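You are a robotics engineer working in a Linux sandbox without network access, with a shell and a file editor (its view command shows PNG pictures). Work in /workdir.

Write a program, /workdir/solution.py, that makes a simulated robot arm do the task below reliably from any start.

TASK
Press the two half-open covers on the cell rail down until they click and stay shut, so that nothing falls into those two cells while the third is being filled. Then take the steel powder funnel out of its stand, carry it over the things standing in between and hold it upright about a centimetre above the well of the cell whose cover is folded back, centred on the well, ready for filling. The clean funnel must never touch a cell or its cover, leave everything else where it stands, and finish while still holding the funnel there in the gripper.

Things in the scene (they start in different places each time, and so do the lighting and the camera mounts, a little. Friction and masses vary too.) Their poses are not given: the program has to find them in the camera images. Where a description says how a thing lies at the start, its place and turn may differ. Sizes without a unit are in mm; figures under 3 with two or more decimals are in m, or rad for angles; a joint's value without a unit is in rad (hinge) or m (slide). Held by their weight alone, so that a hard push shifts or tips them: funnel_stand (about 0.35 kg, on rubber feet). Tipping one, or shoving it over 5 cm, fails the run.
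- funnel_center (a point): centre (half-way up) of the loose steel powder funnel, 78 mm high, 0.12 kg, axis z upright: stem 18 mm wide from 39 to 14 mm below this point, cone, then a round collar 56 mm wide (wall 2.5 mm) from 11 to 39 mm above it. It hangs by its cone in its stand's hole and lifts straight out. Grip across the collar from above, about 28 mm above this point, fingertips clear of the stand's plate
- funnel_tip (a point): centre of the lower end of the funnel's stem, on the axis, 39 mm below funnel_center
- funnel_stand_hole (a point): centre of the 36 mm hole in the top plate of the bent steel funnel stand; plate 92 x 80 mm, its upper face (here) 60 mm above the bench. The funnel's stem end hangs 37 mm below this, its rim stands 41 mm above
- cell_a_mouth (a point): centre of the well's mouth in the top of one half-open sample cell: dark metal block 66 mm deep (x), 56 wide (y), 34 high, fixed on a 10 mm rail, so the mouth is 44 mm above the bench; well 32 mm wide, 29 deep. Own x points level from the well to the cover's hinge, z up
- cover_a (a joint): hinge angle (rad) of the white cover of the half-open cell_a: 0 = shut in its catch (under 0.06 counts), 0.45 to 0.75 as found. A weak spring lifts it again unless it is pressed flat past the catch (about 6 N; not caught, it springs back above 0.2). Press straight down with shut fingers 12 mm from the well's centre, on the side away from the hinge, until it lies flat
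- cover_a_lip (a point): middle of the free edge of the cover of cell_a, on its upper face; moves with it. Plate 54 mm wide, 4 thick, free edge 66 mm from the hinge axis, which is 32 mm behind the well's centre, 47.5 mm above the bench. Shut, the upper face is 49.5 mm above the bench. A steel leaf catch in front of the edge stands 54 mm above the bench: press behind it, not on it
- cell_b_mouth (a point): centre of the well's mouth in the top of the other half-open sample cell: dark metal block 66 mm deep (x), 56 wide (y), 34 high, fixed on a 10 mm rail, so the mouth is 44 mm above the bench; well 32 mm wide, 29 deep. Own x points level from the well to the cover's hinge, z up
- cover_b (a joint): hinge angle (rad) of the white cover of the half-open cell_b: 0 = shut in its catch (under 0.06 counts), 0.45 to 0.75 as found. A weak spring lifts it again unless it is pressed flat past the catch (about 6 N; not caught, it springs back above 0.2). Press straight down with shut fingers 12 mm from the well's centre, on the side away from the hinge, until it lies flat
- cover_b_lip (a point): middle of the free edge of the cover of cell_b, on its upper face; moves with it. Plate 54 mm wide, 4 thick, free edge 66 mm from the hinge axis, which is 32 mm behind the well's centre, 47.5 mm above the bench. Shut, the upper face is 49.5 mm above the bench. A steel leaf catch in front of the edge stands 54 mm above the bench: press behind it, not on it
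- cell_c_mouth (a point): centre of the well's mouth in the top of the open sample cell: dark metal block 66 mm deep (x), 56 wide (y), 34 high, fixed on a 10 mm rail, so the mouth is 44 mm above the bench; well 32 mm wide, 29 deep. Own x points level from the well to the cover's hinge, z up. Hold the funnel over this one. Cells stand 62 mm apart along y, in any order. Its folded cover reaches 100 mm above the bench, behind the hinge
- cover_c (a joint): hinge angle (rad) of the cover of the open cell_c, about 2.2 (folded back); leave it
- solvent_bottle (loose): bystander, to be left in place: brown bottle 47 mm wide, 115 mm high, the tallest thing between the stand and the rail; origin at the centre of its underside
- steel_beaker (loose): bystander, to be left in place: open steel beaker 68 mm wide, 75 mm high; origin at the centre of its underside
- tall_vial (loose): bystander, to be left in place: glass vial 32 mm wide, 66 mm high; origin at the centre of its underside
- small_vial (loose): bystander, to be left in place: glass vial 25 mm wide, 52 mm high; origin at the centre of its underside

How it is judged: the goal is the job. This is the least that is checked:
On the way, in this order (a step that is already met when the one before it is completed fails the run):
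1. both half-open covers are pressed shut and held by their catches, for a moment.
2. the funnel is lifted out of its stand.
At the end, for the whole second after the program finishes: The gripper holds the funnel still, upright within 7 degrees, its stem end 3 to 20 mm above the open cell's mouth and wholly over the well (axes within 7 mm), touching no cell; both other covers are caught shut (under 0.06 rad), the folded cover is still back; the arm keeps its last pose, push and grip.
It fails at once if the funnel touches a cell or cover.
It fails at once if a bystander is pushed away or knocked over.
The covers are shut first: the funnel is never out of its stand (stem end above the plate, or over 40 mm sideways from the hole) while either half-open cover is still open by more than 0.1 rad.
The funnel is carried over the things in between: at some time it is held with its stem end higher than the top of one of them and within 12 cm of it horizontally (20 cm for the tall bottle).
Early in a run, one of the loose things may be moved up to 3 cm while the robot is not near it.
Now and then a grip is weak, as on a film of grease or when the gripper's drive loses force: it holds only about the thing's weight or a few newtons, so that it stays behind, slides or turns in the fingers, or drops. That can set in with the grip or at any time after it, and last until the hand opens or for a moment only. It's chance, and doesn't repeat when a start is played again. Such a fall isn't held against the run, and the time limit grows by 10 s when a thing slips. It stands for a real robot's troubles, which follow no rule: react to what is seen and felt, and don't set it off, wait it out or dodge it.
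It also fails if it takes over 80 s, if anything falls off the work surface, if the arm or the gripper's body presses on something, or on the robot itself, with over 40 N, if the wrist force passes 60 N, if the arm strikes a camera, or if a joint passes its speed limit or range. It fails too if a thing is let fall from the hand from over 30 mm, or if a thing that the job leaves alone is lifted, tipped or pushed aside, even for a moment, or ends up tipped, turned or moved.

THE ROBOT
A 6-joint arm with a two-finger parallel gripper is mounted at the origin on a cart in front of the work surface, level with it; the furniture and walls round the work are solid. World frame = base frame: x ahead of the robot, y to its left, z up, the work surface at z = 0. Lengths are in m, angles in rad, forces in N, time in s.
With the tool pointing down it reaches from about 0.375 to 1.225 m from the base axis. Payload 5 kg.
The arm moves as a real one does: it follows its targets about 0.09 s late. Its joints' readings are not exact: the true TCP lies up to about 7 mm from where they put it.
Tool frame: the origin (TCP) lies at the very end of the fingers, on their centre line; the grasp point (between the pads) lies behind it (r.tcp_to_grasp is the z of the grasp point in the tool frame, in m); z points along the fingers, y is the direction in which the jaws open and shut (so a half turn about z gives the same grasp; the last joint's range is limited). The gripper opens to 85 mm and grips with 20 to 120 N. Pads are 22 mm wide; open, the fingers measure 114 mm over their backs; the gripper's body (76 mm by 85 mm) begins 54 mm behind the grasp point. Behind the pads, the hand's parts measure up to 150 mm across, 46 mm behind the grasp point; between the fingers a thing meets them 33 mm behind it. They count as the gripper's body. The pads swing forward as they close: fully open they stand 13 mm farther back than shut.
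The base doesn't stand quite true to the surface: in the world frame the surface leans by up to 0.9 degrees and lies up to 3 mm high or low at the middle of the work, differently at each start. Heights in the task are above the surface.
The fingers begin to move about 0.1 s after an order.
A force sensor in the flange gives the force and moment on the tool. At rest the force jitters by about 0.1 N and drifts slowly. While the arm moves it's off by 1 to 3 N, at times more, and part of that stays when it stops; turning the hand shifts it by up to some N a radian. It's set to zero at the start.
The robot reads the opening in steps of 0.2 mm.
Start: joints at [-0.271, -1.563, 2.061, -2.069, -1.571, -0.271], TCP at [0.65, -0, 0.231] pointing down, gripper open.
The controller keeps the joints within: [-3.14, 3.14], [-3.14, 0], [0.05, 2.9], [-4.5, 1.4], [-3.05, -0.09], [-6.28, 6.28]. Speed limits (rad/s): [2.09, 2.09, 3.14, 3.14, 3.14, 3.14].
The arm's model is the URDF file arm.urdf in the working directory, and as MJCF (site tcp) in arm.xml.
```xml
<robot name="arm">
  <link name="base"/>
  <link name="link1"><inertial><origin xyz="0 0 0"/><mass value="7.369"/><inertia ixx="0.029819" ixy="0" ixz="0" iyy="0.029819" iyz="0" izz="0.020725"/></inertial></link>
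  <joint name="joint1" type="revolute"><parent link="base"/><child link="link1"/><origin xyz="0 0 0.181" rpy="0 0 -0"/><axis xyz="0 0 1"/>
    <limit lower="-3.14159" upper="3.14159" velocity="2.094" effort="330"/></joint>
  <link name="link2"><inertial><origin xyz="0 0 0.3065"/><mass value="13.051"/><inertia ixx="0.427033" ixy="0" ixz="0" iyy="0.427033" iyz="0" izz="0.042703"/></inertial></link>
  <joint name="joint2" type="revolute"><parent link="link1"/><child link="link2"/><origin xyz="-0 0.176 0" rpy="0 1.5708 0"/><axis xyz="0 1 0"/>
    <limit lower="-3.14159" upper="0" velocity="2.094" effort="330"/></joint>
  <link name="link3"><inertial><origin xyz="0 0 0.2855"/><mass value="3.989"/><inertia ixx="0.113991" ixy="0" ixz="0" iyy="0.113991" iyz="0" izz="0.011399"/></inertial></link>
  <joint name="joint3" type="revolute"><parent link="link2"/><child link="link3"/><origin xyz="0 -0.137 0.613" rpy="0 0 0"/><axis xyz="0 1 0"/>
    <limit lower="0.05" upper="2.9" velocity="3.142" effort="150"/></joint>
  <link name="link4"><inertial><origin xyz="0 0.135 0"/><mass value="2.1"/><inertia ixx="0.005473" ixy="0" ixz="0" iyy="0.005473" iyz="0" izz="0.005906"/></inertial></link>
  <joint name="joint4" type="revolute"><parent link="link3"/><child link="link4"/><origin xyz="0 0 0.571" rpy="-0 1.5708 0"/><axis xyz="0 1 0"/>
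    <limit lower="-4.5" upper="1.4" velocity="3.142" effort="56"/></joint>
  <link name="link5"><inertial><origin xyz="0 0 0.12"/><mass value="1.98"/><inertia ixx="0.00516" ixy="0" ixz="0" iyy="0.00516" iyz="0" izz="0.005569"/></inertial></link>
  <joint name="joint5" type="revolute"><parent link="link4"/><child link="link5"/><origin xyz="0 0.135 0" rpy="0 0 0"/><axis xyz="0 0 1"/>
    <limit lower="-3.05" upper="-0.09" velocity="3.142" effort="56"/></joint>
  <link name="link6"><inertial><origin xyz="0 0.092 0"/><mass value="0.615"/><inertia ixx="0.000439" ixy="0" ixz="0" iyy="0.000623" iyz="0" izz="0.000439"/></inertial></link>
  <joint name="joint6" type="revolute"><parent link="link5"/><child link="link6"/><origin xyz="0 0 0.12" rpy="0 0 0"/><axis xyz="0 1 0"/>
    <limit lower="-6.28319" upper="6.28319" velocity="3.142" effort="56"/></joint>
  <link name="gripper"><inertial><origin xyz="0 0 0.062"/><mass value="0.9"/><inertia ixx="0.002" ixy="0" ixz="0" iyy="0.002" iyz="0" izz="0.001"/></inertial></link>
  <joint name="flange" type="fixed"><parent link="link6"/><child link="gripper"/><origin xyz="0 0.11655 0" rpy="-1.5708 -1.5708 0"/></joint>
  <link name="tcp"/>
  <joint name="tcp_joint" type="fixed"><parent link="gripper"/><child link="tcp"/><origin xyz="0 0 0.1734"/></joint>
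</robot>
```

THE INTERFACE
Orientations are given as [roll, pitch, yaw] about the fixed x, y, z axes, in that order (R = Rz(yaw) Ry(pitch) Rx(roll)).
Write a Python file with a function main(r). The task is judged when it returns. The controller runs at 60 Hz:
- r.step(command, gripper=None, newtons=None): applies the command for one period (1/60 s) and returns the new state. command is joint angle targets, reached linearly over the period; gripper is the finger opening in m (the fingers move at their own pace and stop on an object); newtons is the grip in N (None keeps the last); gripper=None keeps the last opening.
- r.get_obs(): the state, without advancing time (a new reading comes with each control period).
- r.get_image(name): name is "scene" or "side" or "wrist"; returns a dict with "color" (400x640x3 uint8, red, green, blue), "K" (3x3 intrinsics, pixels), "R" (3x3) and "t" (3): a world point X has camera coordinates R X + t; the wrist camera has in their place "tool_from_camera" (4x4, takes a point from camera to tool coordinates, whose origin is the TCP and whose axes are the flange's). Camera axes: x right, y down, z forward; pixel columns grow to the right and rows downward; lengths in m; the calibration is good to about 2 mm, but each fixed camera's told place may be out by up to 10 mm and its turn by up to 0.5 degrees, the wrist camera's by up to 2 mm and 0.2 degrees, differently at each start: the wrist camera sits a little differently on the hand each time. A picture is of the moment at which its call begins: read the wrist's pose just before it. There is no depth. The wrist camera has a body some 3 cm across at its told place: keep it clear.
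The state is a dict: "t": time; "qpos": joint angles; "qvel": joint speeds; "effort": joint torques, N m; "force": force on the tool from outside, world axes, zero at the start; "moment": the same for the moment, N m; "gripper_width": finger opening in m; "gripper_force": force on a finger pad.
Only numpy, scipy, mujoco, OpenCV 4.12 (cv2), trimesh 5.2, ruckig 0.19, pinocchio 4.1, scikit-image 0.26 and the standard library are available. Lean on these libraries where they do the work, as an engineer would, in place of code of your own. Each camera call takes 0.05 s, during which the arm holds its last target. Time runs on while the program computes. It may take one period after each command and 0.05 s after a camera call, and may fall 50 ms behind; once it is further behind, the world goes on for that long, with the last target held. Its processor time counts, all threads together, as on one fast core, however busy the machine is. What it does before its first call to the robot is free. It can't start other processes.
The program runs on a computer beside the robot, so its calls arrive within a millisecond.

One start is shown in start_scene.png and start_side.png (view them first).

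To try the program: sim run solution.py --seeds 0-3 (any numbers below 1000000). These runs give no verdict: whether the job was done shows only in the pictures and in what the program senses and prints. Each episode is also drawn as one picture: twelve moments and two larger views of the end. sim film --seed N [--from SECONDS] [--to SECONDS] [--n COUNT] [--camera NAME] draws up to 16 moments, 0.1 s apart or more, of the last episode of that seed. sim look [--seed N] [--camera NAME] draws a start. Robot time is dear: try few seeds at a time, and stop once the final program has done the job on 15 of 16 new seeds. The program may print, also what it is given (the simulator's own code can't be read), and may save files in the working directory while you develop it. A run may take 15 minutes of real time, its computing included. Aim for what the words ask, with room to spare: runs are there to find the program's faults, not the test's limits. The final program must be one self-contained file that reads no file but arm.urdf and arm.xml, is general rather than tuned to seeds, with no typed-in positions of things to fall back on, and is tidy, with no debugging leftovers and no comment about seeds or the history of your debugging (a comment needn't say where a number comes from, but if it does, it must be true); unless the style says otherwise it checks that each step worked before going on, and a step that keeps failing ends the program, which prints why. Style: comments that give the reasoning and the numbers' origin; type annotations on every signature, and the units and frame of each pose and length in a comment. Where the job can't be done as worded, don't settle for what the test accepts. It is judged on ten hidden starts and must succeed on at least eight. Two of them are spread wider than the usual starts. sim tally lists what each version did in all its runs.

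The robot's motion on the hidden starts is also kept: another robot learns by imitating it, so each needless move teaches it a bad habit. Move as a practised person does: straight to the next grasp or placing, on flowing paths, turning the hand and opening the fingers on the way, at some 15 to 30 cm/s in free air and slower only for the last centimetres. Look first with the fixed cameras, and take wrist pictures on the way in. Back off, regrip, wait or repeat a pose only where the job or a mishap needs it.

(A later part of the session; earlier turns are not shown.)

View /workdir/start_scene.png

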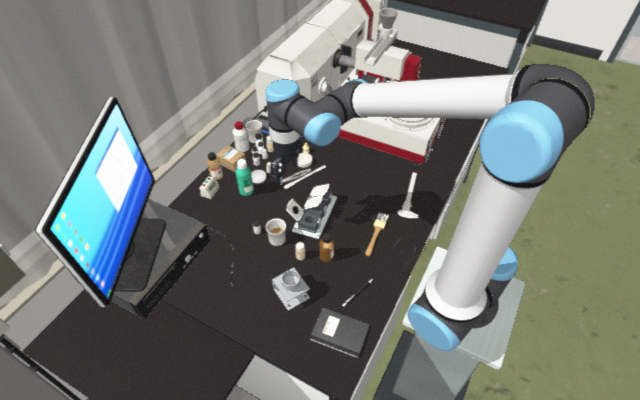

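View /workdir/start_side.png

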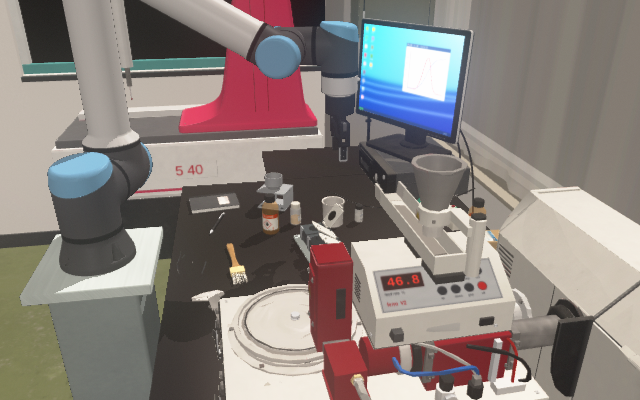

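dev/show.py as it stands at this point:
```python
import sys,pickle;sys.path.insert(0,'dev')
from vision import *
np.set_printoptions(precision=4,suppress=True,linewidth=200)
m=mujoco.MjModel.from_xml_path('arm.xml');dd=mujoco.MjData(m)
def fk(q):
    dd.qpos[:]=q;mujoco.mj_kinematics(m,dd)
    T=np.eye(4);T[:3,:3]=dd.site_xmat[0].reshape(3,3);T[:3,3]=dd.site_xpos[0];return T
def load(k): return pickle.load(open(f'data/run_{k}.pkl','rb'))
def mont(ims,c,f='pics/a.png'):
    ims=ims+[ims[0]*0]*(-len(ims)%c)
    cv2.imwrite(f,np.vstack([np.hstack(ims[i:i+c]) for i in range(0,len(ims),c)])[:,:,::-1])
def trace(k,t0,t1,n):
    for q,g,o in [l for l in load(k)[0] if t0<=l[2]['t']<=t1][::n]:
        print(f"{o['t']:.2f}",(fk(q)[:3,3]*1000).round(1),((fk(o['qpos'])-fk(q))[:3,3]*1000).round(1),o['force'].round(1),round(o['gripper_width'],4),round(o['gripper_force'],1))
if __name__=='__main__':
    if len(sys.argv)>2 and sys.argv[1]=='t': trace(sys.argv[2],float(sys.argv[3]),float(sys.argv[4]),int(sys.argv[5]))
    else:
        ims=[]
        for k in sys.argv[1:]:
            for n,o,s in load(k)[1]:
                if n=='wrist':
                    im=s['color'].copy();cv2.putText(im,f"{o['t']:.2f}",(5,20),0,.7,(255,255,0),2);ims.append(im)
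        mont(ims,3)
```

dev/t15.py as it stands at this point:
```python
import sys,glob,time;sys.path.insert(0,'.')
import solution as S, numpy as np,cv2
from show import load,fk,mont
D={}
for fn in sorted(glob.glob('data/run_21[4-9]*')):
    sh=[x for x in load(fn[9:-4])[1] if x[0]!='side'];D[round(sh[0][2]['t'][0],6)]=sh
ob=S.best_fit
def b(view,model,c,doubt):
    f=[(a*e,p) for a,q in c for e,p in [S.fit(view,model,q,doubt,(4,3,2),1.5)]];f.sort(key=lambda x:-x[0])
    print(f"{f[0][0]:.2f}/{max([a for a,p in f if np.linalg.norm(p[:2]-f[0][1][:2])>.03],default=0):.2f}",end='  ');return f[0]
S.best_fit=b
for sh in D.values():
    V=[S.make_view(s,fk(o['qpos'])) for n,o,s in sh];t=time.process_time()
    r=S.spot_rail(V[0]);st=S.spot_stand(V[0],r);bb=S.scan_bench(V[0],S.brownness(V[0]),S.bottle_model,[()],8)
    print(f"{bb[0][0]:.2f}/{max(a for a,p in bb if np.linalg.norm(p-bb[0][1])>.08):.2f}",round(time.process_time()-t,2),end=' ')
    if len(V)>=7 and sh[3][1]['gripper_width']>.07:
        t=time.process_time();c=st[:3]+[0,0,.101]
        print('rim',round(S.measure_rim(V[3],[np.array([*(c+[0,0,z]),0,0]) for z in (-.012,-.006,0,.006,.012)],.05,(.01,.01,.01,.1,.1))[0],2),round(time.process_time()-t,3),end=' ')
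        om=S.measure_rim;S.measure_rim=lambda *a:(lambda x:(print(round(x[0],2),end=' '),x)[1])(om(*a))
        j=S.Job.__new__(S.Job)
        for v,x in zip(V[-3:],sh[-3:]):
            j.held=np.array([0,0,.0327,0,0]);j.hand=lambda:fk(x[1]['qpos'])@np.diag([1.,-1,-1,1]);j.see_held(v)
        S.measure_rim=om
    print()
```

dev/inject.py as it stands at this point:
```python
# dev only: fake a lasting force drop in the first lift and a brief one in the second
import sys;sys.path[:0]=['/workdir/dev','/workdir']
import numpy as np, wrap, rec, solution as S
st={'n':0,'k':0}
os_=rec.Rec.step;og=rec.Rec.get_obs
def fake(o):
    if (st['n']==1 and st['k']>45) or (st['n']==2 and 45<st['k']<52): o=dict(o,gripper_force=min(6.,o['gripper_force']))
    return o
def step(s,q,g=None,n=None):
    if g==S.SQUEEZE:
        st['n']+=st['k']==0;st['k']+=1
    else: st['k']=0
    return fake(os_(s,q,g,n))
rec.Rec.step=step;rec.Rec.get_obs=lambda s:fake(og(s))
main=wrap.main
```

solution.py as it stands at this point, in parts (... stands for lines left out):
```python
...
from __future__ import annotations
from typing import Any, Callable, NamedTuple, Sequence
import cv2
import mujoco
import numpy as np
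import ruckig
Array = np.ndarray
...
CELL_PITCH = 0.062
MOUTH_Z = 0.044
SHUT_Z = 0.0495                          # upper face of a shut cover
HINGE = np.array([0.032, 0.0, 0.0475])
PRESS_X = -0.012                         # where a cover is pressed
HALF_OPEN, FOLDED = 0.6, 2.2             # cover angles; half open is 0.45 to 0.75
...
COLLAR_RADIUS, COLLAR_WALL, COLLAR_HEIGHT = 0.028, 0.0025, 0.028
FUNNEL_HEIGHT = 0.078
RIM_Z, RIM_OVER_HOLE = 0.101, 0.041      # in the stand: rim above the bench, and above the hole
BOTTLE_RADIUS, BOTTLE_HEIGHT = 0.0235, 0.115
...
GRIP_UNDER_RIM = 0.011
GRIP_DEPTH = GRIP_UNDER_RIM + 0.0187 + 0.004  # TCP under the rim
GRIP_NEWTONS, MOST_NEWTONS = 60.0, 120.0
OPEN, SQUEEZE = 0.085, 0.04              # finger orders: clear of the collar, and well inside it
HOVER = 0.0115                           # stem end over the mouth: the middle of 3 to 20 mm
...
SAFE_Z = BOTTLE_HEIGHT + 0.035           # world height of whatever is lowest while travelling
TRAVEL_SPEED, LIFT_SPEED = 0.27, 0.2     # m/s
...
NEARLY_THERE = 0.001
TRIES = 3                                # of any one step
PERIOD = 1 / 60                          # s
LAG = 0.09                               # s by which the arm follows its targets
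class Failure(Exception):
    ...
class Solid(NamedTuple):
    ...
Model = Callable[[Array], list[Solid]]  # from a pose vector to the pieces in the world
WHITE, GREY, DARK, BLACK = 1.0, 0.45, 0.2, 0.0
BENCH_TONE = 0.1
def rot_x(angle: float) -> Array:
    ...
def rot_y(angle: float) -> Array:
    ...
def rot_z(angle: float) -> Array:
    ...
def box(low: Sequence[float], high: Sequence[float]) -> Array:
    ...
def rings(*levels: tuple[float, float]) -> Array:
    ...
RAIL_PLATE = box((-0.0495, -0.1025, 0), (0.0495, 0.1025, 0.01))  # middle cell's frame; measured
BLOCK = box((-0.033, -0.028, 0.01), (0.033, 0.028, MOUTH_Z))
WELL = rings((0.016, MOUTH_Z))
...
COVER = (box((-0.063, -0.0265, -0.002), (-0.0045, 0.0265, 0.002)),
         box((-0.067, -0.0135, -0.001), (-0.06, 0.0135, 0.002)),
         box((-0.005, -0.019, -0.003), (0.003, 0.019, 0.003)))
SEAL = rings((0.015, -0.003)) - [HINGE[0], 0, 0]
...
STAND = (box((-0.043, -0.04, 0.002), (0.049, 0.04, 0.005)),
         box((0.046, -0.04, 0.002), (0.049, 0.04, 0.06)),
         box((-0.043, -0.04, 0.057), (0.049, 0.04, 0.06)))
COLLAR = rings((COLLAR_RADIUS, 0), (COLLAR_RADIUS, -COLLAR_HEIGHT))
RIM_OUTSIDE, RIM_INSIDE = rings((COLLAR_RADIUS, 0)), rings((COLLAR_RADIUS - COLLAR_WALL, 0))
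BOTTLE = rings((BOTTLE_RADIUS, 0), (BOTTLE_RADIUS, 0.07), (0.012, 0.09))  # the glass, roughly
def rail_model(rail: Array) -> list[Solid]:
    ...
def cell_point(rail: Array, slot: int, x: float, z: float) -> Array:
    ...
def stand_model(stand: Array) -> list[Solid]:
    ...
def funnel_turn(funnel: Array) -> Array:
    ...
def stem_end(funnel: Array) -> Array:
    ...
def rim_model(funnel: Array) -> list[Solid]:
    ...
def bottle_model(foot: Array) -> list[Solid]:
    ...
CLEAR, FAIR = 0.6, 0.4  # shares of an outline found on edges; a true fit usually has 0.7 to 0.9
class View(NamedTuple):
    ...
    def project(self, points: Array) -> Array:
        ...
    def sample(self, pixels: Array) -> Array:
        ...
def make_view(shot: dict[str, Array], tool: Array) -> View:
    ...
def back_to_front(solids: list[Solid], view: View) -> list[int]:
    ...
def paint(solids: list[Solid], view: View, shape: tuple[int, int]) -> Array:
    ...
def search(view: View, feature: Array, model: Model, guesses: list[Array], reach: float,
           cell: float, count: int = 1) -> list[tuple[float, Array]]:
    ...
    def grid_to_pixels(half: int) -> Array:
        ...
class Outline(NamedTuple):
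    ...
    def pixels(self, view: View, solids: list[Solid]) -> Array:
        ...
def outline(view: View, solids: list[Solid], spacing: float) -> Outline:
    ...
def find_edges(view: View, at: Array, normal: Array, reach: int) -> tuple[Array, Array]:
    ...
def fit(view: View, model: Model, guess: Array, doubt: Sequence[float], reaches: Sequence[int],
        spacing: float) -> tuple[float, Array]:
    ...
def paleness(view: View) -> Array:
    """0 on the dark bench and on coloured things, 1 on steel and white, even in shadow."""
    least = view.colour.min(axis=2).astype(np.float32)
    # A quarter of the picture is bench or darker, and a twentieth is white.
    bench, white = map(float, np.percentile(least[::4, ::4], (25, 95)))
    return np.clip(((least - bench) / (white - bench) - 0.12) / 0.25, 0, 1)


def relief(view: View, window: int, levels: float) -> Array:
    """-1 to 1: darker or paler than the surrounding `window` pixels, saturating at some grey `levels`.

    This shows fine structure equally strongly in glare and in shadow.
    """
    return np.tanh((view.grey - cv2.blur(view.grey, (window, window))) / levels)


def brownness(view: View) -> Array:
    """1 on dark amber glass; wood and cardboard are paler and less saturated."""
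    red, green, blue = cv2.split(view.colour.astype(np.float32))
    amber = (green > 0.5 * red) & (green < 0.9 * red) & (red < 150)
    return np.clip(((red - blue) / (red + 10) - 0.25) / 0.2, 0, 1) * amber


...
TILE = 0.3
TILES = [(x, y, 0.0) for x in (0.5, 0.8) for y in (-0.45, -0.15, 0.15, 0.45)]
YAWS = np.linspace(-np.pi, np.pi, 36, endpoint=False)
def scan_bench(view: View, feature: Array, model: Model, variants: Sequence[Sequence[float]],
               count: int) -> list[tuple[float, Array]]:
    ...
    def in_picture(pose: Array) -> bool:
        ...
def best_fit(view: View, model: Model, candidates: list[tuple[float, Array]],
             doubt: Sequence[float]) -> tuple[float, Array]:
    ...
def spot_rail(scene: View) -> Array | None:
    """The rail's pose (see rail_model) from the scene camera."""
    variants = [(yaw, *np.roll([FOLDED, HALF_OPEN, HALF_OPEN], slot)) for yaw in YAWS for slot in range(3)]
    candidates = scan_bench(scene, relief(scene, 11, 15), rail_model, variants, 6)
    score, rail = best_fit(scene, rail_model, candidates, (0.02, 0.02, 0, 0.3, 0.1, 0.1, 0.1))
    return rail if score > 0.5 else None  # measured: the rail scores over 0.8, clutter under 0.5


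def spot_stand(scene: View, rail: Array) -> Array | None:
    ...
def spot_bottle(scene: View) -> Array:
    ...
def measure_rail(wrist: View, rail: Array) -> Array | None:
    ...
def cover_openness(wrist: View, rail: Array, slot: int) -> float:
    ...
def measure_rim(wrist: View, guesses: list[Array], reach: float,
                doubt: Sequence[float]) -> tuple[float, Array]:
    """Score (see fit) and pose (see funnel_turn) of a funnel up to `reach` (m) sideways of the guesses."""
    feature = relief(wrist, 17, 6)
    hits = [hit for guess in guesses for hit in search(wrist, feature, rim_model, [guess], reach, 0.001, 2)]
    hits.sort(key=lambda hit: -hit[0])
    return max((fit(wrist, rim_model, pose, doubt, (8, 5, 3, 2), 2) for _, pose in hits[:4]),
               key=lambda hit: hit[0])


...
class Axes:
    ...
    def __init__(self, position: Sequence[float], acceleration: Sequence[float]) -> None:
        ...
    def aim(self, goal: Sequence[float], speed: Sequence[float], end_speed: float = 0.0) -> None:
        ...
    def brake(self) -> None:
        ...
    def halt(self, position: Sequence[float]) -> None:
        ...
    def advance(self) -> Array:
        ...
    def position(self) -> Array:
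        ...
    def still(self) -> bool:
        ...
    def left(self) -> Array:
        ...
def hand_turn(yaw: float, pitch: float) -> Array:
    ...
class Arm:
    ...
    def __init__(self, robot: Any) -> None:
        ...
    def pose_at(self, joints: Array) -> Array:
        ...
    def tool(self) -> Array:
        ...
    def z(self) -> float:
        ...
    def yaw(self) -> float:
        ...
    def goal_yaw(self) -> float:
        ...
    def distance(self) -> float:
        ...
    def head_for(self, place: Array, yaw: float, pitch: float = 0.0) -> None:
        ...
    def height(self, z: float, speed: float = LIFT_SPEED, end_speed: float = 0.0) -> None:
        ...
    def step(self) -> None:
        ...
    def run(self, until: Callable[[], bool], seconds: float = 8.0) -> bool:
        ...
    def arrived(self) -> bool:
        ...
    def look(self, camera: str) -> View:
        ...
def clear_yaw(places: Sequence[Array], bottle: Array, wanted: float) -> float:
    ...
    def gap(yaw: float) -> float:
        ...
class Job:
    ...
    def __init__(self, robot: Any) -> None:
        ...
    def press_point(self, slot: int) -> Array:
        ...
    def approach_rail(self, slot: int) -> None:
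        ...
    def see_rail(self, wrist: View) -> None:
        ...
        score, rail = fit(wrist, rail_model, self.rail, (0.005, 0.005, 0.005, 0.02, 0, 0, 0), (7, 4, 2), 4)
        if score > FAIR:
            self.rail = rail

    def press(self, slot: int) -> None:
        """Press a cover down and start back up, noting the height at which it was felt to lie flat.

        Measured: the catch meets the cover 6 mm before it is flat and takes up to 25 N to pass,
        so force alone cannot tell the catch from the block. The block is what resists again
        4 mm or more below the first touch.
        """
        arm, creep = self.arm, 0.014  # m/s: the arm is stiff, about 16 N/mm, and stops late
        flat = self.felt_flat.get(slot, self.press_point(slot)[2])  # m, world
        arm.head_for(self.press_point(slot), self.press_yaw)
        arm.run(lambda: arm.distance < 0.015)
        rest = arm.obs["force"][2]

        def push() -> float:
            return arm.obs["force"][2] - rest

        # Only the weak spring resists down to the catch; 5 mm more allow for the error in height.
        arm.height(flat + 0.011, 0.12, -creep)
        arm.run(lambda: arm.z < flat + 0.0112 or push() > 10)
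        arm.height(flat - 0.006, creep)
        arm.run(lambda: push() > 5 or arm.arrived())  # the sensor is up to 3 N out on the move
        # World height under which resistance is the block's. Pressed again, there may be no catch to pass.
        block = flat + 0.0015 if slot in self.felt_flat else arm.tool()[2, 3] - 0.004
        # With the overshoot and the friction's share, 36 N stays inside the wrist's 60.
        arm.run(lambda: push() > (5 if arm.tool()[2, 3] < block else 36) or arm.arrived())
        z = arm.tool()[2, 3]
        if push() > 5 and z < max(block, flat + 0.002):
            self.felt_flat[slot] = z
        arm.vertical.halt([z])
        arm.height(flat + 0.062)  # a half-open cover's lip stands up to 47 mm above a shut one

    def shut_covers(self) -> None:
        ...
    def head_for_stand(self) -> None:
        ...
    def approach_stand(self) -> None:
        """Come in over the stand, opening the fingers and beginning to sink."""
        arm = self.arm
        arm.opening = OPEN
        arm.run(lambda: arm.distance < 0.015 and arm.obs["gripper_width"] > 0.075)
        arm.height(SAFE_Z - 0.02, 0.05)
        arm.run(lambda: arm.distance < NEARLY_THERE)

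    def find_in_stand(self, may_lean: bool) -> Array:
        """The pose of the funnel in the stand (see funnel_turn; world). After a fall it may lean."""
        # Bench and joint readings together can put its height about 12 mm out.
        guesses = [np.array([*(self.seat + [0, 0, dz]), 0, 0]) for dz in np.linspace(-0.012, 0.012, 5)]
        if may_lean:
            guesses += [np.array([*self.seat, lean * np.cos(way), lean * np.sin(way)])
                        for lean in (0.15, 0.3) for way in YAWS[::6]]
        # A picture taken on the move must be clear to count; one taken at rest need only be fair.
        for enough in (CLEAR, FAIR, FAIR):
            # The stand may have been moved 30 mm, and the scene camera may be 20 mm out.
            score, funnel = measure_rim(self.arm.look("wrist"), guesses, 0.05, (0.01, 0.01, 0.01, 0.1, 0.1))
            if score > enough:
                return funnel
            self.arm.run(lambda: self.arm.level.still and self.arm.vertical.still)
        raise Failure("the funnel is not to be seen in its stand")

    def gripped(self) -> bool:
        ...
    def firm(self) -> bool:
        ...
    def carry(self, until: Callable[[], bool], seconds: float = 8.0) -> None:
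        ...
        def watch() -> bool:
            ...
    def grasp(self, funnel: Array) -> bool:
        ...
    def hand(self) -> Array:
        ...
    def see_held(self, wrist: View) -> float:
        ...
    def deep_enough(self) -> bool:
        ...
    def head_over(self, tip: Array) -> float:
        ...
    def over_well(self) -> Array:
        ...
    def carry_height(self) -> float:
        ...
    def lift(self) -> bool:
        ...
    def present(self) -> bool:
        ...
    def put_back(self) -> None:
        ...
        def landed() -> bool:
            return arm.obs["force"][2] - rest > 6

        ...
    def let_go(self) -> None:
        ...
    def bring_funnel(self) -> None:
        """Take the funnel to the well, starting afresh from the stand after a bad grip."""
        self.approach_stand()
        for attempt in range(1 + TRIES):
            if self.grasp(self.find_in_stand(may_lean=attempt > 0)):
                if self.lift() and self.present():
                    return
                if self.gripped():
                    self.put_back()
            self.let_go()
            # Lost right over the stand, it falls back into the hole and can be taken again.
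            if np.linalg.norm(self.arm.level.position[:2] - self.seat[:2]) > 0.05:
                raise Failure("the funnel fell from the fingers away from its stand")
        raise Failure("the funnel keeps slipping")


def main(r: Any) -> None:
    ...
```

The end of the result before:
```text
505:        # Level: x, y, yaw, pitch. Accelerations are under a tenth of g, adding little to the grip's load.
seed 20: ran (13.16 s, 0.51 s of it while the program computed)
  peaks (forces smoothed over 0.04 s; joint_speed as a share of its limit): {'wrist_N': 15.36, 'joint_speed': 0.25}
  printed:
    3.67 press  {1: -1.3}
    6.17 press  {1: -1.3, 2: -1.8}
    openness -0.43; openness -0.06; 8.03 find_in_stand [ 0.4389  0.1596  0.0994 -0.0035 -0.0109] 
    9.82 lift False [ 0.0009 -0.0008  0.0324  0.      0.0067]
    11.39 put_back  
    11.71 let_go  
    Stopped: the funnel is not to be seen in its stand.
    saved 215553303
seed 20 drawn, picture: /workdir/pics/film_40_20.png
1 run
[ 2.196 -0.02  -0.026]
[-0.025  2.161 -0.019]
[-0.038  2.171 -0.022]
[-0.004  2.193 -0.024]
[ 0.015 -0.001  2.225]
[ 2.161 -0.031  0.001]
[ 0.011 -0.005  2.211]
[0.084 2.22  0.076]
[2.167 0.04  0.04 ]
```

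```bash
cd /workdir; python dev/show.py t 215553303 9.0 12 5; cat > dev/t17.py <<'E'
import sys,glob;sys.path.insert(0,'.')
import solution as S, numpy as np,cv2
from show import load,fk,mont
sh=load('215553303')[1];V=[S.make_view(s,fk(o['qpos'])) for n,o,s in sh]
seat=np.array([.4389,.1596,.0994]);g=[np.array([*(seat+[0,0,dz]),0,0]) for dz in np.linspace(-.012,.012,5)]
g2=[np.array([*seat,l*np.cos(w),l*np.sin(w)]) for l in(.15,.3) for w in S.YAWS[::6]]
for G in (g,g+g2): print(S.measure_rim(V[-1],G,.05,(.01,.01,.01,.1,.1)))
print([S.search(V[-1],S.relief(V[-1],17,6),S.rim_model,[q],.05,.001,2) for q in g])
sh2=load('215051586')[1];V2=[S.make_view(s,fk(o['qpos'])) for n,o,s in sh2]
q=S.measure_rail(V2[1],S.spot_rail(V2[0]));q[4:][q[4:]<1.5]=0
for v in (V2[2],V2[-2],V2[-1]): print(S.fit(v,S.rail_model,q,(.005,.005,.005,.02,.2,.2,.2),(5,3,2,2),2))
mont([V[-4].colour,V[-1].colour,V2[2].colour,V2[-2].colour],2)
E
python dev/t17.py; python dev/show.py t 215051586 2.9 3.75 3
```

View /workdir/pics/a.png

```text
9.01 [439.  159.6  65.7] [-0.1  0.  -0.1] [ 0.7 -0.1  0.5] 0.0586 0.0
9.09 [438.9 159.6  65.9] [ 0.3  0.2 -0. ] [-2.   4.4  7.1] 0.0554 61.8
9.18 [438.6 159.6  68.8] [ 0.3  0.2 -2.5] [0.4 2.6 0.8] 0.0552 62.9
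9.26 [438.6 159.6  77.1] [-0.2  0.  -7.8] [ 0.   0.8 -3. ] 0.0542 63.7
9.34 [438.6 159.6  90.9] [ -0.4  -0.  -13.3] [ 0.6  0.1 -1.9] 0.0542 63.7
9.43 [438.6 159.6 107.4] [ -0.3  -0.  -16.3] [ 0.9  0.8 -1.2] 0.0542 63.7
9.51 [438.6 159.6 124. ] [ -0.1  -0.  -16.6] [ 0.8  0.1 -1. ] 0.0531 125.6
9.59 [438.6 159.6 138.6] [  0.    0.  -14.7] [ 0.3 -0.7 -0. ] 0.0531 125.6
9.68 [438.6 159.6 148. ] [ 0.2  0.  -9.8] [1.3 0.  0.6] 0.0531 125.7
9.76 [438.6 159.6 152. ] [ 0.3  0.  -4.3] [0.4 0.3 0.4] 0.0531 125.7
9.89 [438.6 159.6 152.3] [ 0.2  0.  -0. ] [ 0.5  0.3 -0.8] 0.0531 125.7
9.97 [439.  160.2 151. ] [-0.3 -0.5  1.3] [-0.3  0.4 -0.5] 0.0531 125.7
10.06 [439.1 160.3 145. ] [-0.  -0.2  5.5] [0.9 0.1 0.5] 0.0531 125.7
10.14 [439.1 160.3 135.4] [ 0.2 -0.   9.2] [ 0.   0.6 -0.2] 0.0531 125.7
10.22 [439.1 160.3 125.4] [0.1 0.  9.8] [ 1.6 -0.2 -0.1] 0.0531 125.7
10.31 [439.1 160.3 115.4] [-0.   0.   9.8] [ 0.8 -0.  -0.9] 0.0531 125.7
10.39 [439.1 160.3 105.4] [-0.   0.   9.8] [ 1.  -1.2  0.9] 0.0531 125.7
10.47 [439.1 160.3  95.4] [-0.   0.   9.8] [ 0.5 -0.  -0.5] 0.0531 125.7
10.56 [439.1 160.3  86.8] [-0.1 -0.   8.4] [ 1.3  0.6 -0.8] 0.0531 125.7
10.64 [439.1 160.3  82.8] [-0.2 -0.   4.3] [ 0.2  0.6 -2. ] 0.0531 125.7
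10.72 [439.1 160.3  81.1] [-0.3 -0.   1.8] [ 0.5  0.3 -0.8] 0.0531 125.7
10.81 [439.1 160.3  79.4] [-0.2  0.   1.5] [-0.   0.3 -0.2] 0.0531 125.7
10.89 [439.1 160.3  77.8] [-0.1 -0.   1.5] [-0.   0.5 -0.3] 0.0531 125.7
10.97 [439.1 160.3  76.1] [-0.1  0.   1.6] [ 0.4  0.6 -1. ] 0.0531 125.7
11.06 [439.1 160.3  74.4] [-0.1 -0.   1.6] [-0.5 -0.3 -0.5] 0.0531 125.7
11.14 [439.1 160.3  72.8] [-0.1 -0.   1.6] [ 0.1  0.2 -0.4] 0.0531 125.7
11.22 [439.1 160.3  71.1] [-0.1  0.   1.6] [0.1 0.5 0.3] 0.0531 125.7
11.31 [439.1 160.3  69.4] [-0.1  0.   1.6] [0.3 0.1 0.3] 0.0531 125.7
11.39 [439.1 160.3  68.1] [-0.1  0.   1.3] [ 1.  -0.3 -0.1] 0.0531 125.7
11.47 [439.1 160.3  68. ] [-0.1 -0.   0.2] [ 0.8 -0.1 -0.6] 0.0531 125.7
11.56 [439.1 160.3  68. ] [-0.1 -0.  -0.1] [1.  0.3 0.8] 0.0613 0.0
11.64 [439.1 160.3  68. ] [-0. -0. -0.] [0.4 0.7 0.5] 0.0731 0.0
(0.6637744034707158, array([0.4395, 0.1591, 0.0998, 0.0102, 0.0024]))
(0.31385281385281383, array([ 0.4402,  0.1565,  0.1018,  0.1298, -0.0559]))
[[(0.2856141924858093, array([0.3909, 0.1836, 0.0874, 0.    , 0.    ])), (0.2794283926486969, array([0.4279, 0.1606, 0.0874, 0.    , 0.    ]))], [(0.3036915063858032, array([0.3929, 0.1816, 0.0934, 0.    , 0.    ])), (0.2707814872264862, array([0.4359, 0.1556, 0.0934, 0.    , 0.    ]))], [(0.32190150022506714, array([0.4389, 0.1586, 0.0994, 0.    , 0.    ])), (0.31260496377944946, array([0.3889, 0.1816, 0.0994, 0.    , 0.    ]))], [(0.2976755201816559, array([0.3889, 0.1506, 0.1054, 0.    , 0.    ])), (0.29072684049606323, array([0.4449, 0.1576, 0.1054, 0.    , 0.    ]))], [(0.24583938717842102, array([0.4019, 0.1826, 0.1114, 0.    , 0.    ])), (0.22081570327281952, array([0.3969, 0.1486, 0.1114, 0.    , 0.    ]))]]
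(0.8286423841059603, array([ 0.4794, -0.1117,  0.0052, -0.0797,  0.0639,  2.2163,  0.0596]))
(0.7481549815498155, array([ 0.4788, -0.1118,  0.0043, -0.0797,  0.0829,  2.2205,  0.0732]))
(0.6234153616703952, array([ 0.4792, -0.112 ,  0.0059, -0.08  ,  0.0417,  2.2181,  0.0365]))
2.90 [ 462.1 -172.9   67. ] [-0.2  0.1  1.6] [-0.7 -0.3 -0.1] 0.0 0.3
2.95 [ 462.1 -172.9   66.3] [-0.2  0.1  1.1] [-0.3  0.7  0.5] 0.0 0.3
3.00 [ 462.1 -172.9   65.6] [-0.1  0.1  1.1] [-0.2  0.8  0.9] 0.0 0.3
3.05 [ 462.1 -172.9   64.9] [-0.1  0.   1.1] [-0.6  0.8  0.7] 0.0 0.3
3.10 [ 462.1 -172.9   64.2] [-0.   0.   1.1] [-0.1  0.3  1.5] 0.0 0.3
3.15 [ 462.1 -172.9   63.5] [-0.  -0.   1.1] [-1.   0.1  0.8] 0.0 0.3
3.20 [ 462.1 -172.9   62.8] [-0.  -0.   1.2] [-0.9  0.5  1.1] 0.0 0.3
3.25 [ 462.1 -172.9   62.1] [-0.  -0.   1.2] [-0.2  0.4  1.8] 0.0 0.3
3.30 [ 462.1 -172.9   61.4] [-0.  -0.   1.2] [-0.6 -0.3  1.6] 0.0 0.3
3.35 [ 462.1 -172.9   60.7] [-0.  -0.   1.2] [-0.7  0.9  1.7] 0.0 0.3
3.40 [ 462.1 -172.9   60. ] [-0.  -0.   1.2] [-0.7  0.6  1.6] 0.0 0.3
3.45 [ 462.1 -172.9   59.3] [-0.  -0.   1.2] [-1.2  0.8  3.3] 0.0 1.5
3.50 [ 462.1 -172.9   58.6] [ 0.  -0.1  1.3] [-5.9  2.7 13.6] -0.0 5.9
3.55 [ 462.1 -172.9   57.9] [ 0.  -0.2  1.4] [-9.   2.1 11.9] -0.0 5.0
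3.60 [ 462.1 -172.9   57.2] [-0.1 -0.1  1.3] [-5.3  1.7  6.7] -0.0 3.0
3.65 [ 462.1 -172.9   56.5] [-0.1 -0.   1.2] [-5.4 -0.1  5.9] -0.0 2.4
3.70 [ 462.1 -172.9   57.8] [-0.1 -0.  -0.7] [-2.4 -0.4  0.6] 0.0 0.5
3.75 [ 462.1 -172.9   59. ] [-0.1  0.1 -1.6] [-1.4 -0.1  0.2] 0.0 0.0
```

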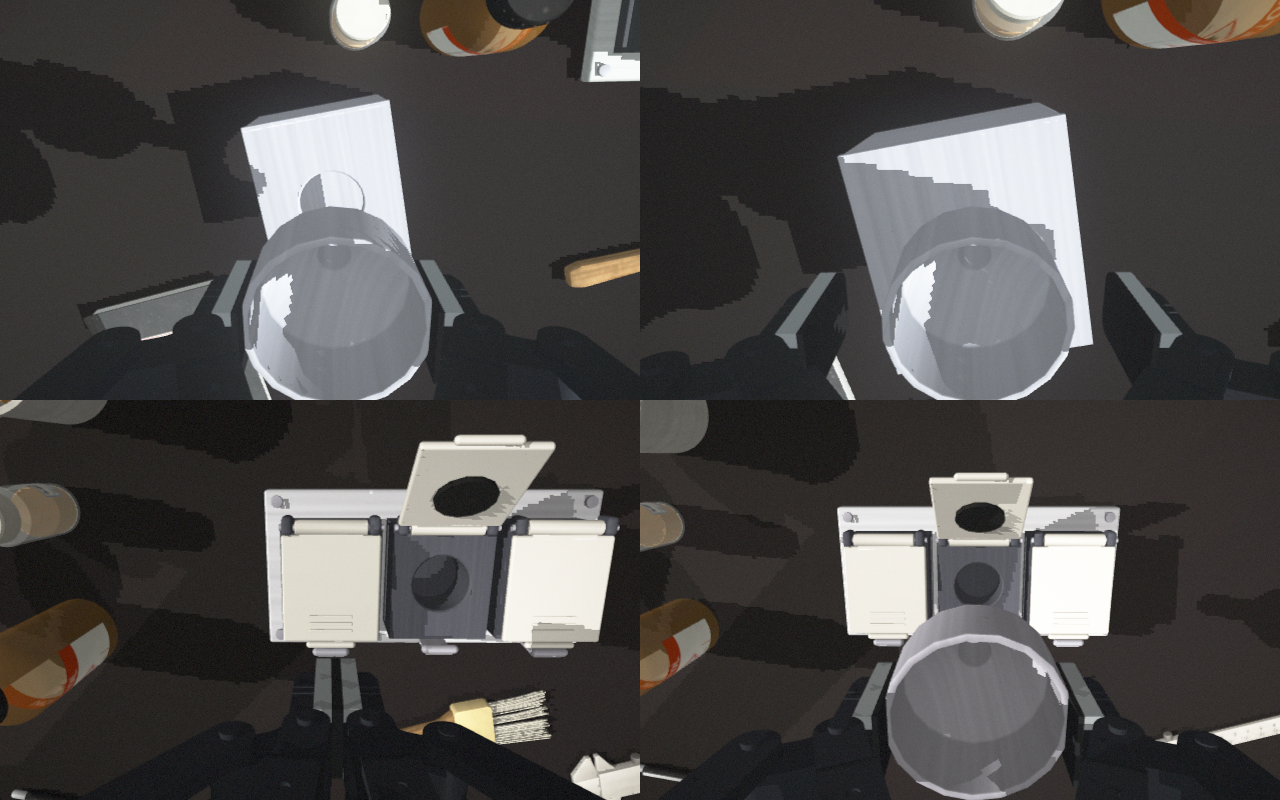

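```bash
cd /workdir; cat > dev/t18.py <<'E'
import sys,glob;sys.path.insert(0,'.')
import numpy as np
from show import load,fk
for fn in sorted(glob.glob(sys.argv[1])):
    log=load(fn[9:-4])[0];L=[(fk(o['qpos'])[2,3],o['force'][2],fk(q)[2,3]) for q,g,o in log if g==0];z,f,c=np.array(L).T
    low=np.flatnonzero(z<.075);out=[]
    for seg in np.split(low,np.flatnonzero(np.diff(low)>1)+1):
        zz,ff=z[seg],f[seg]-np.median(f[seg][8:20]);e=zz.argmin();t=np.argmax(ff>5);d=(zz[t]-zz[:e])*1e3
        out.append(f"depth {1e3*(zz[t]-zz[e]):.1f} catch {ff[:e][d<3].max():.0f} tail {ff[:e][(d>3.5)&(d<4.8)].max(initial=0):.1f}")
    print(fn[9:-4],*out,sep=' | ')
E
python dev/t18.py 'data/run_21[45][059]*'; cat > dev/t19.py <<'E'
import sys,glob;sys.path.insert(0,'.')
import solution as S, numpy as np,cv2
from show import load,fk
def flux(v,sg,eps,post):
    g=cv2.GaussianBlur(v.grey,(0,0),sg);gy,gx=np.gradient(g);n=np.sqrt(gx*gx+gy*gy+eps*eps)
    return cv2.GaussianBlur(-np.gradient(gx/n,axis=1)-np.gradient(gy/n,axis=0),(0,0),post)
F={'now':lambda v:S.relief(v,17,6),'r25':lambda v:S.relief(v,25,3),'f1':lambda v:flux(v,1,1.5,1),'f2':lambda v:flux(v,1.5,.7,1.2),'f3':lambda v:flux(v,1.5,1.5,1.2),'f4':lambda v:flux(v,2,.7,1.5)}
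out={k:[] for k in F};rng=np.random.default_rng(0)
for fn in sorted(glob.glob('data/run_21[45]*')):
    sh=[x for x in load(fn[9:-4])[1] if x[0]=='wrist']
    for n,o,s in sh[2:]:
        T=fk(o['qpos']);v=S.make_view(s,T);w=o['gripper_width']
        if w<.05 or abs(np.arccos(-T[2,2]))>.05: continue
        c=T[:3,3]+[0,0,.032] if w<.06 else np.array([*T[:2,3],.101])
        e,gt=S.measure_rim(v,[np.array([*(c+[0,0,dz]),0,0]) for dz in np.linspace(-.009,.009,4)],.03 if w>.06 and T[2,3]>.1 else .004,(.01,.01,.01,.1,.1))
        if e<.5 or abs(gt[4])>.1: continue
        c=gt[:3]+rng.uniform(-1,1,3)*[.01,.01,.003]
        for k,f in F.items():
            ft=f(v);H=[h for dz in np.linspace(-.012,.012,5) for h in S.search(v,ft,S.rim_model,[np.array([*(c+[0,0,dz]),0,0])],.05,.001,2)]
            ok=[np.linalg.norm(p[:3]-gt[:3])<.008 for a,p in H]
            out[k].append(max([a for (a,p),y in zip(H,ok) if y],default=0)/max(a for (a,p),y in zip(H,ok) if not y))
for k,x in out.items(): print(k,len(x),np.sort(x)[:10].round(2),np.median(x).round(2))
E
python dev/t19.py
```

```text
214534575 | depth 6.2 catch 16 tail 2.1 | depth 6.0 catch 16 tail 1.9 | depth 0.3 catch 15 tail 0.0 | depth 0.4 catch 13 tail 0.0
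214539695 | depth 6.4 catch 16 tail 1.6 | depth 6.4 catch 16 tail 1.2
214539803 | depth 6.2 catch 17 tail 2.1 | depth 6.2 catch 16 tail 0.9
214554766 | depth 6.2 catch 25 tail 1.9 | depth 6.2 catch 19 tail 1.3
214572997 | depth 6.0 catch 15 tail 0.5 | depth 6.0 catch 16 tail 0.3
214577439 | depth 6.2 catch 15 tail 0.9 | depth 6.2 catch 17 tail 0.7
214593382 | depth 2.5 catch 17 tail 0.0 | depth 6.0 catch 15 tail 0.7
214964196 | depth 6.2 catch 15 tail 1.2 | depth 6.2 catch 18 tail 1.2
215010635 | depth 6.2 catch 21 tail 1.2 | depth 6.2 catch 17 tail 1.1
215010952 | depth 5.9 catch 19 tail 1.5 | depth 5.7 catch 18 tail 1.0
215012181 | depth 5.9 catch 18 tail 1.6 | depth 6.0 catch 16 tail 0.3
215012778 | depth 6.0 catch 23 tail 0.7 | depth 6.0 catch 22 tail 1.0
215045877 | depth 6.2 catch 26 tail 1.5 | depth 6.0 catch 17 tail 0.7
215048520 | depth 6.0 catch 19 tail 2.3 | depth 2.7 catch 22 tail 0.0
215050604 | depth 6.2 catch 19 tail 0.7 | depth 6.2 catch 19 tail 2.0
215051586 | depth 3.1 catch 21 tail 0.0 | depth 2.8 catch 17 tail 0.0
215553303 | depth 6.0 catch 17 tail 1.5 | depth 6.0 catch 14 tail 0.3
now 103 [0.9  0.96 1.01 1.02 1.03 1.05 1.09 1.09 1.12 1.15] 1.68
r25 103 [0.   0.   0.   0.81 0.91 0.93 0.96 0.97 0.97 0.98] 1.6
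f1 103 [1.02 1.08 1.08 1.17 1.18 1.18 1.21 1.22 1.23 1.23] 1.97
f2 103 [1.05 1.08 1.09 1.11 1.12 1.12 1.17 1.19 1.2  1.2 ] 1.95
f3 103 [1.06 1.08 1.09 1.12 1.12 1.15 1.17 1.18 1.22 1.22] 1.96
f4 103 [1.03 1.04 1.04 1.05 1.06 1.07 1.07 1.12 1.12 1.17] 1.92
```

```bash
cd /workdir; python - <<'E'
s=open('solution.py').read()
def rep(a,b):
    global s
    assert s.count(a)==1,(a,s.count(a)); s=s.replace(a,b)
a=s.index("def relief(");b=s.index("def brownness(")
s=s[:a]+'''def relief(view: View) -> Array:
    """-1 to 1: darker or paler than the 11 pixels around, which in the scene view are about 3 cm.

    It tells the white covers from the blocks whether these are lit or in shadow.
    """
    return np.tanh((view.grey - cv2.blur(view.grey, (11, 11))) / 15)


def inflow(view: View) -> Array:
    """Convergence of the directions in which the picture gets paler.

    Its sum over a shape is the length of the border that is paler inside than out, however
    faintly: in shadow the funnel's rim is only some ten grey levels paler than its walls.
    """
    down, right = np.gradient(cv2.GaussianBlur(view.grey, (0, 0), 1))
    length = np.sqrt(down ** 2 + right ** 2 + 1.5 ** 2)  # slopes under 1.5 levels a pixel fade out
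    return cv2.GaussianBlur(-np.gradient(right / length, axis=1) - np.gradient(down / length, axis=0), (0, 0), 1)


'''+s[b:]
rep("relief(scene, 11, 15)","relief(scene)");rep("relief(wrist, 17, 6)","inflow(wrist)");rep("hits[:4]","hits[:6]")
rep('''        if may_lean:
            guesses += [np.array([*self.seat, lean * np.cos(way), lean * np.sin(way)])
                        for lean in (0.15, 0.3) for way in YAWS[::6]]
''','''        reach = 0.05  # m: the stand may have been moved 30 mm, and the scene camera be 20 mm out
        if again:  # now the stand's place is known, but after a fall the funnel may lean in it
            reach = 0.02
            guesses = [np.array([*self.seat, lean * np.cos(way), lean * np.sin(way)])
                       for lean, way in [(0, 0), *((0.25, way) for way in YAWS[::6])]]
''')
rep('''            # The stand may have been moved 30 mm, and the scene camera may be 20 mm out.
''','')
rep("guesses, 0.05, (","guesses, reach, (")
rep("may_lean: bool","again: bool");rep("may_lean=attempt","again=attempt");rep("world). After a fall it may lean.","world).")
rep("        4 mm or more below the first touch.","        4.5 mm or more below the first touch; let go any higher, the cover sticks in the catch.")
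rep("and takes up to 25 N to pass","and takes 14 to 26 N to pass")
rep("arm.run(lambda: push() > 5 or arm.arrived())  # the sensor is up to 3 N out on the move","arm.run(lambda: push() > TOUCH or arm.arrived())")
rep("arm.tool()[2, 3] - 0.004\n","arm.tool()[2, 3] - 0.0045\n")
rep("push() > (5 if","push() > (TOUCH if");rep("if push() > 5 and","if push() > TOUCH and");rep("or push() > 10)","or push() > TOUCH)")
rep('''- rest > 6''','''- rest > TOUCH''')
rep('''HOVER = ''','''TOUCH = 7.0                              # N that count as contact: twice the sensor's error on the move
HOVER = ''')
open('solution.py','w').write(s)
E
python dev/t15.py | cut -c37-; sim run dev/inject.py --seeds 20;  python dev/t18.py "$(ls -t data/run_* | head -1)"
```

```text
 

 rim 0.88 0.038 0.89 0.85 0.81 
 rim 0.81 0.042 0.74 0.73 0.74 
 rim 0.75 0.04 0.79 0.76 0.77 
 rim 0.81 0.042 0.85 0.8 0.85 
 
 
 
 rim 0.8 0.06 0.76 0.77 0.74 
 rim 0.85 0.059 0.8 0.75 0.78 
 rim 0.75 0.056 0.78 0.73 0.77 
 rim 0.9 0.038 0.85 0.79 0.79 
 rim 0.81 0.038 0.8 0.75 0.75 
 rim 0.53 0.038 0.69 0.69 0.7 
 rim 0.79 0.055 0.77 0.75 0.76 
 rim 0.81 0.056 0.8 0.77 0.78 
rim 0.82 0.056 0.87 0.86 0.86 
rim 0.74 0.056 0.76 0.72 0.72 
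 rim 0.77 0.038 0.77 0.77 0.74 
 rim 0.78 0.038 0.85 0.81 0.74 
 rim 0.87 0.04 0.67 0.66 0.66 
 rim 0.77 0.038 0.81 0.82 0.81 
 rim 0.82 0.056 0.73 0.78 0.69 
seed 20: ran (17.1 s, 0.3 s of it while the program computed)
  peaks (forces smoothed over 0.04 s; joint_speed as a share of its limit): {'wrist_N': 15.36, 'joint_speed': 0.28}
  printed:
    3.47 press  {1: -1.3}
    5.97 press  {1: -1.3, 2: -1.8}
    openness -0.43; openness -0.07; 7.82 find_in_stand [ 0.4389  0.1596  0.0994 -0.0026 -0.0113] 
    9.62 lift False [ 0.0003 -0.0007  0.0328  0.      0.0002]
    11.18 put_back  
    11.48 let_go  
    11.48 find_in_stand [ 0.4393  0.1594  0.0999 -0.0036 -0.0097] 
    13.18 lift True [-0.0002 -0.0007  0.0321  0.      0.0019]
    15.75 present True (array([-0.0002, -0.0007,  0.0322,  0.    , -0.0006]), 'miss', array([-0.6,  0.4, -0.8]))
    saved 215717341
seed 20 drawn, picture: /workdir/pics/film_41_20.png
1 run
215717341 | depth 6.0 catch 19 tail 2.9 | depth 6.0 catch 16 tail 0.1
```

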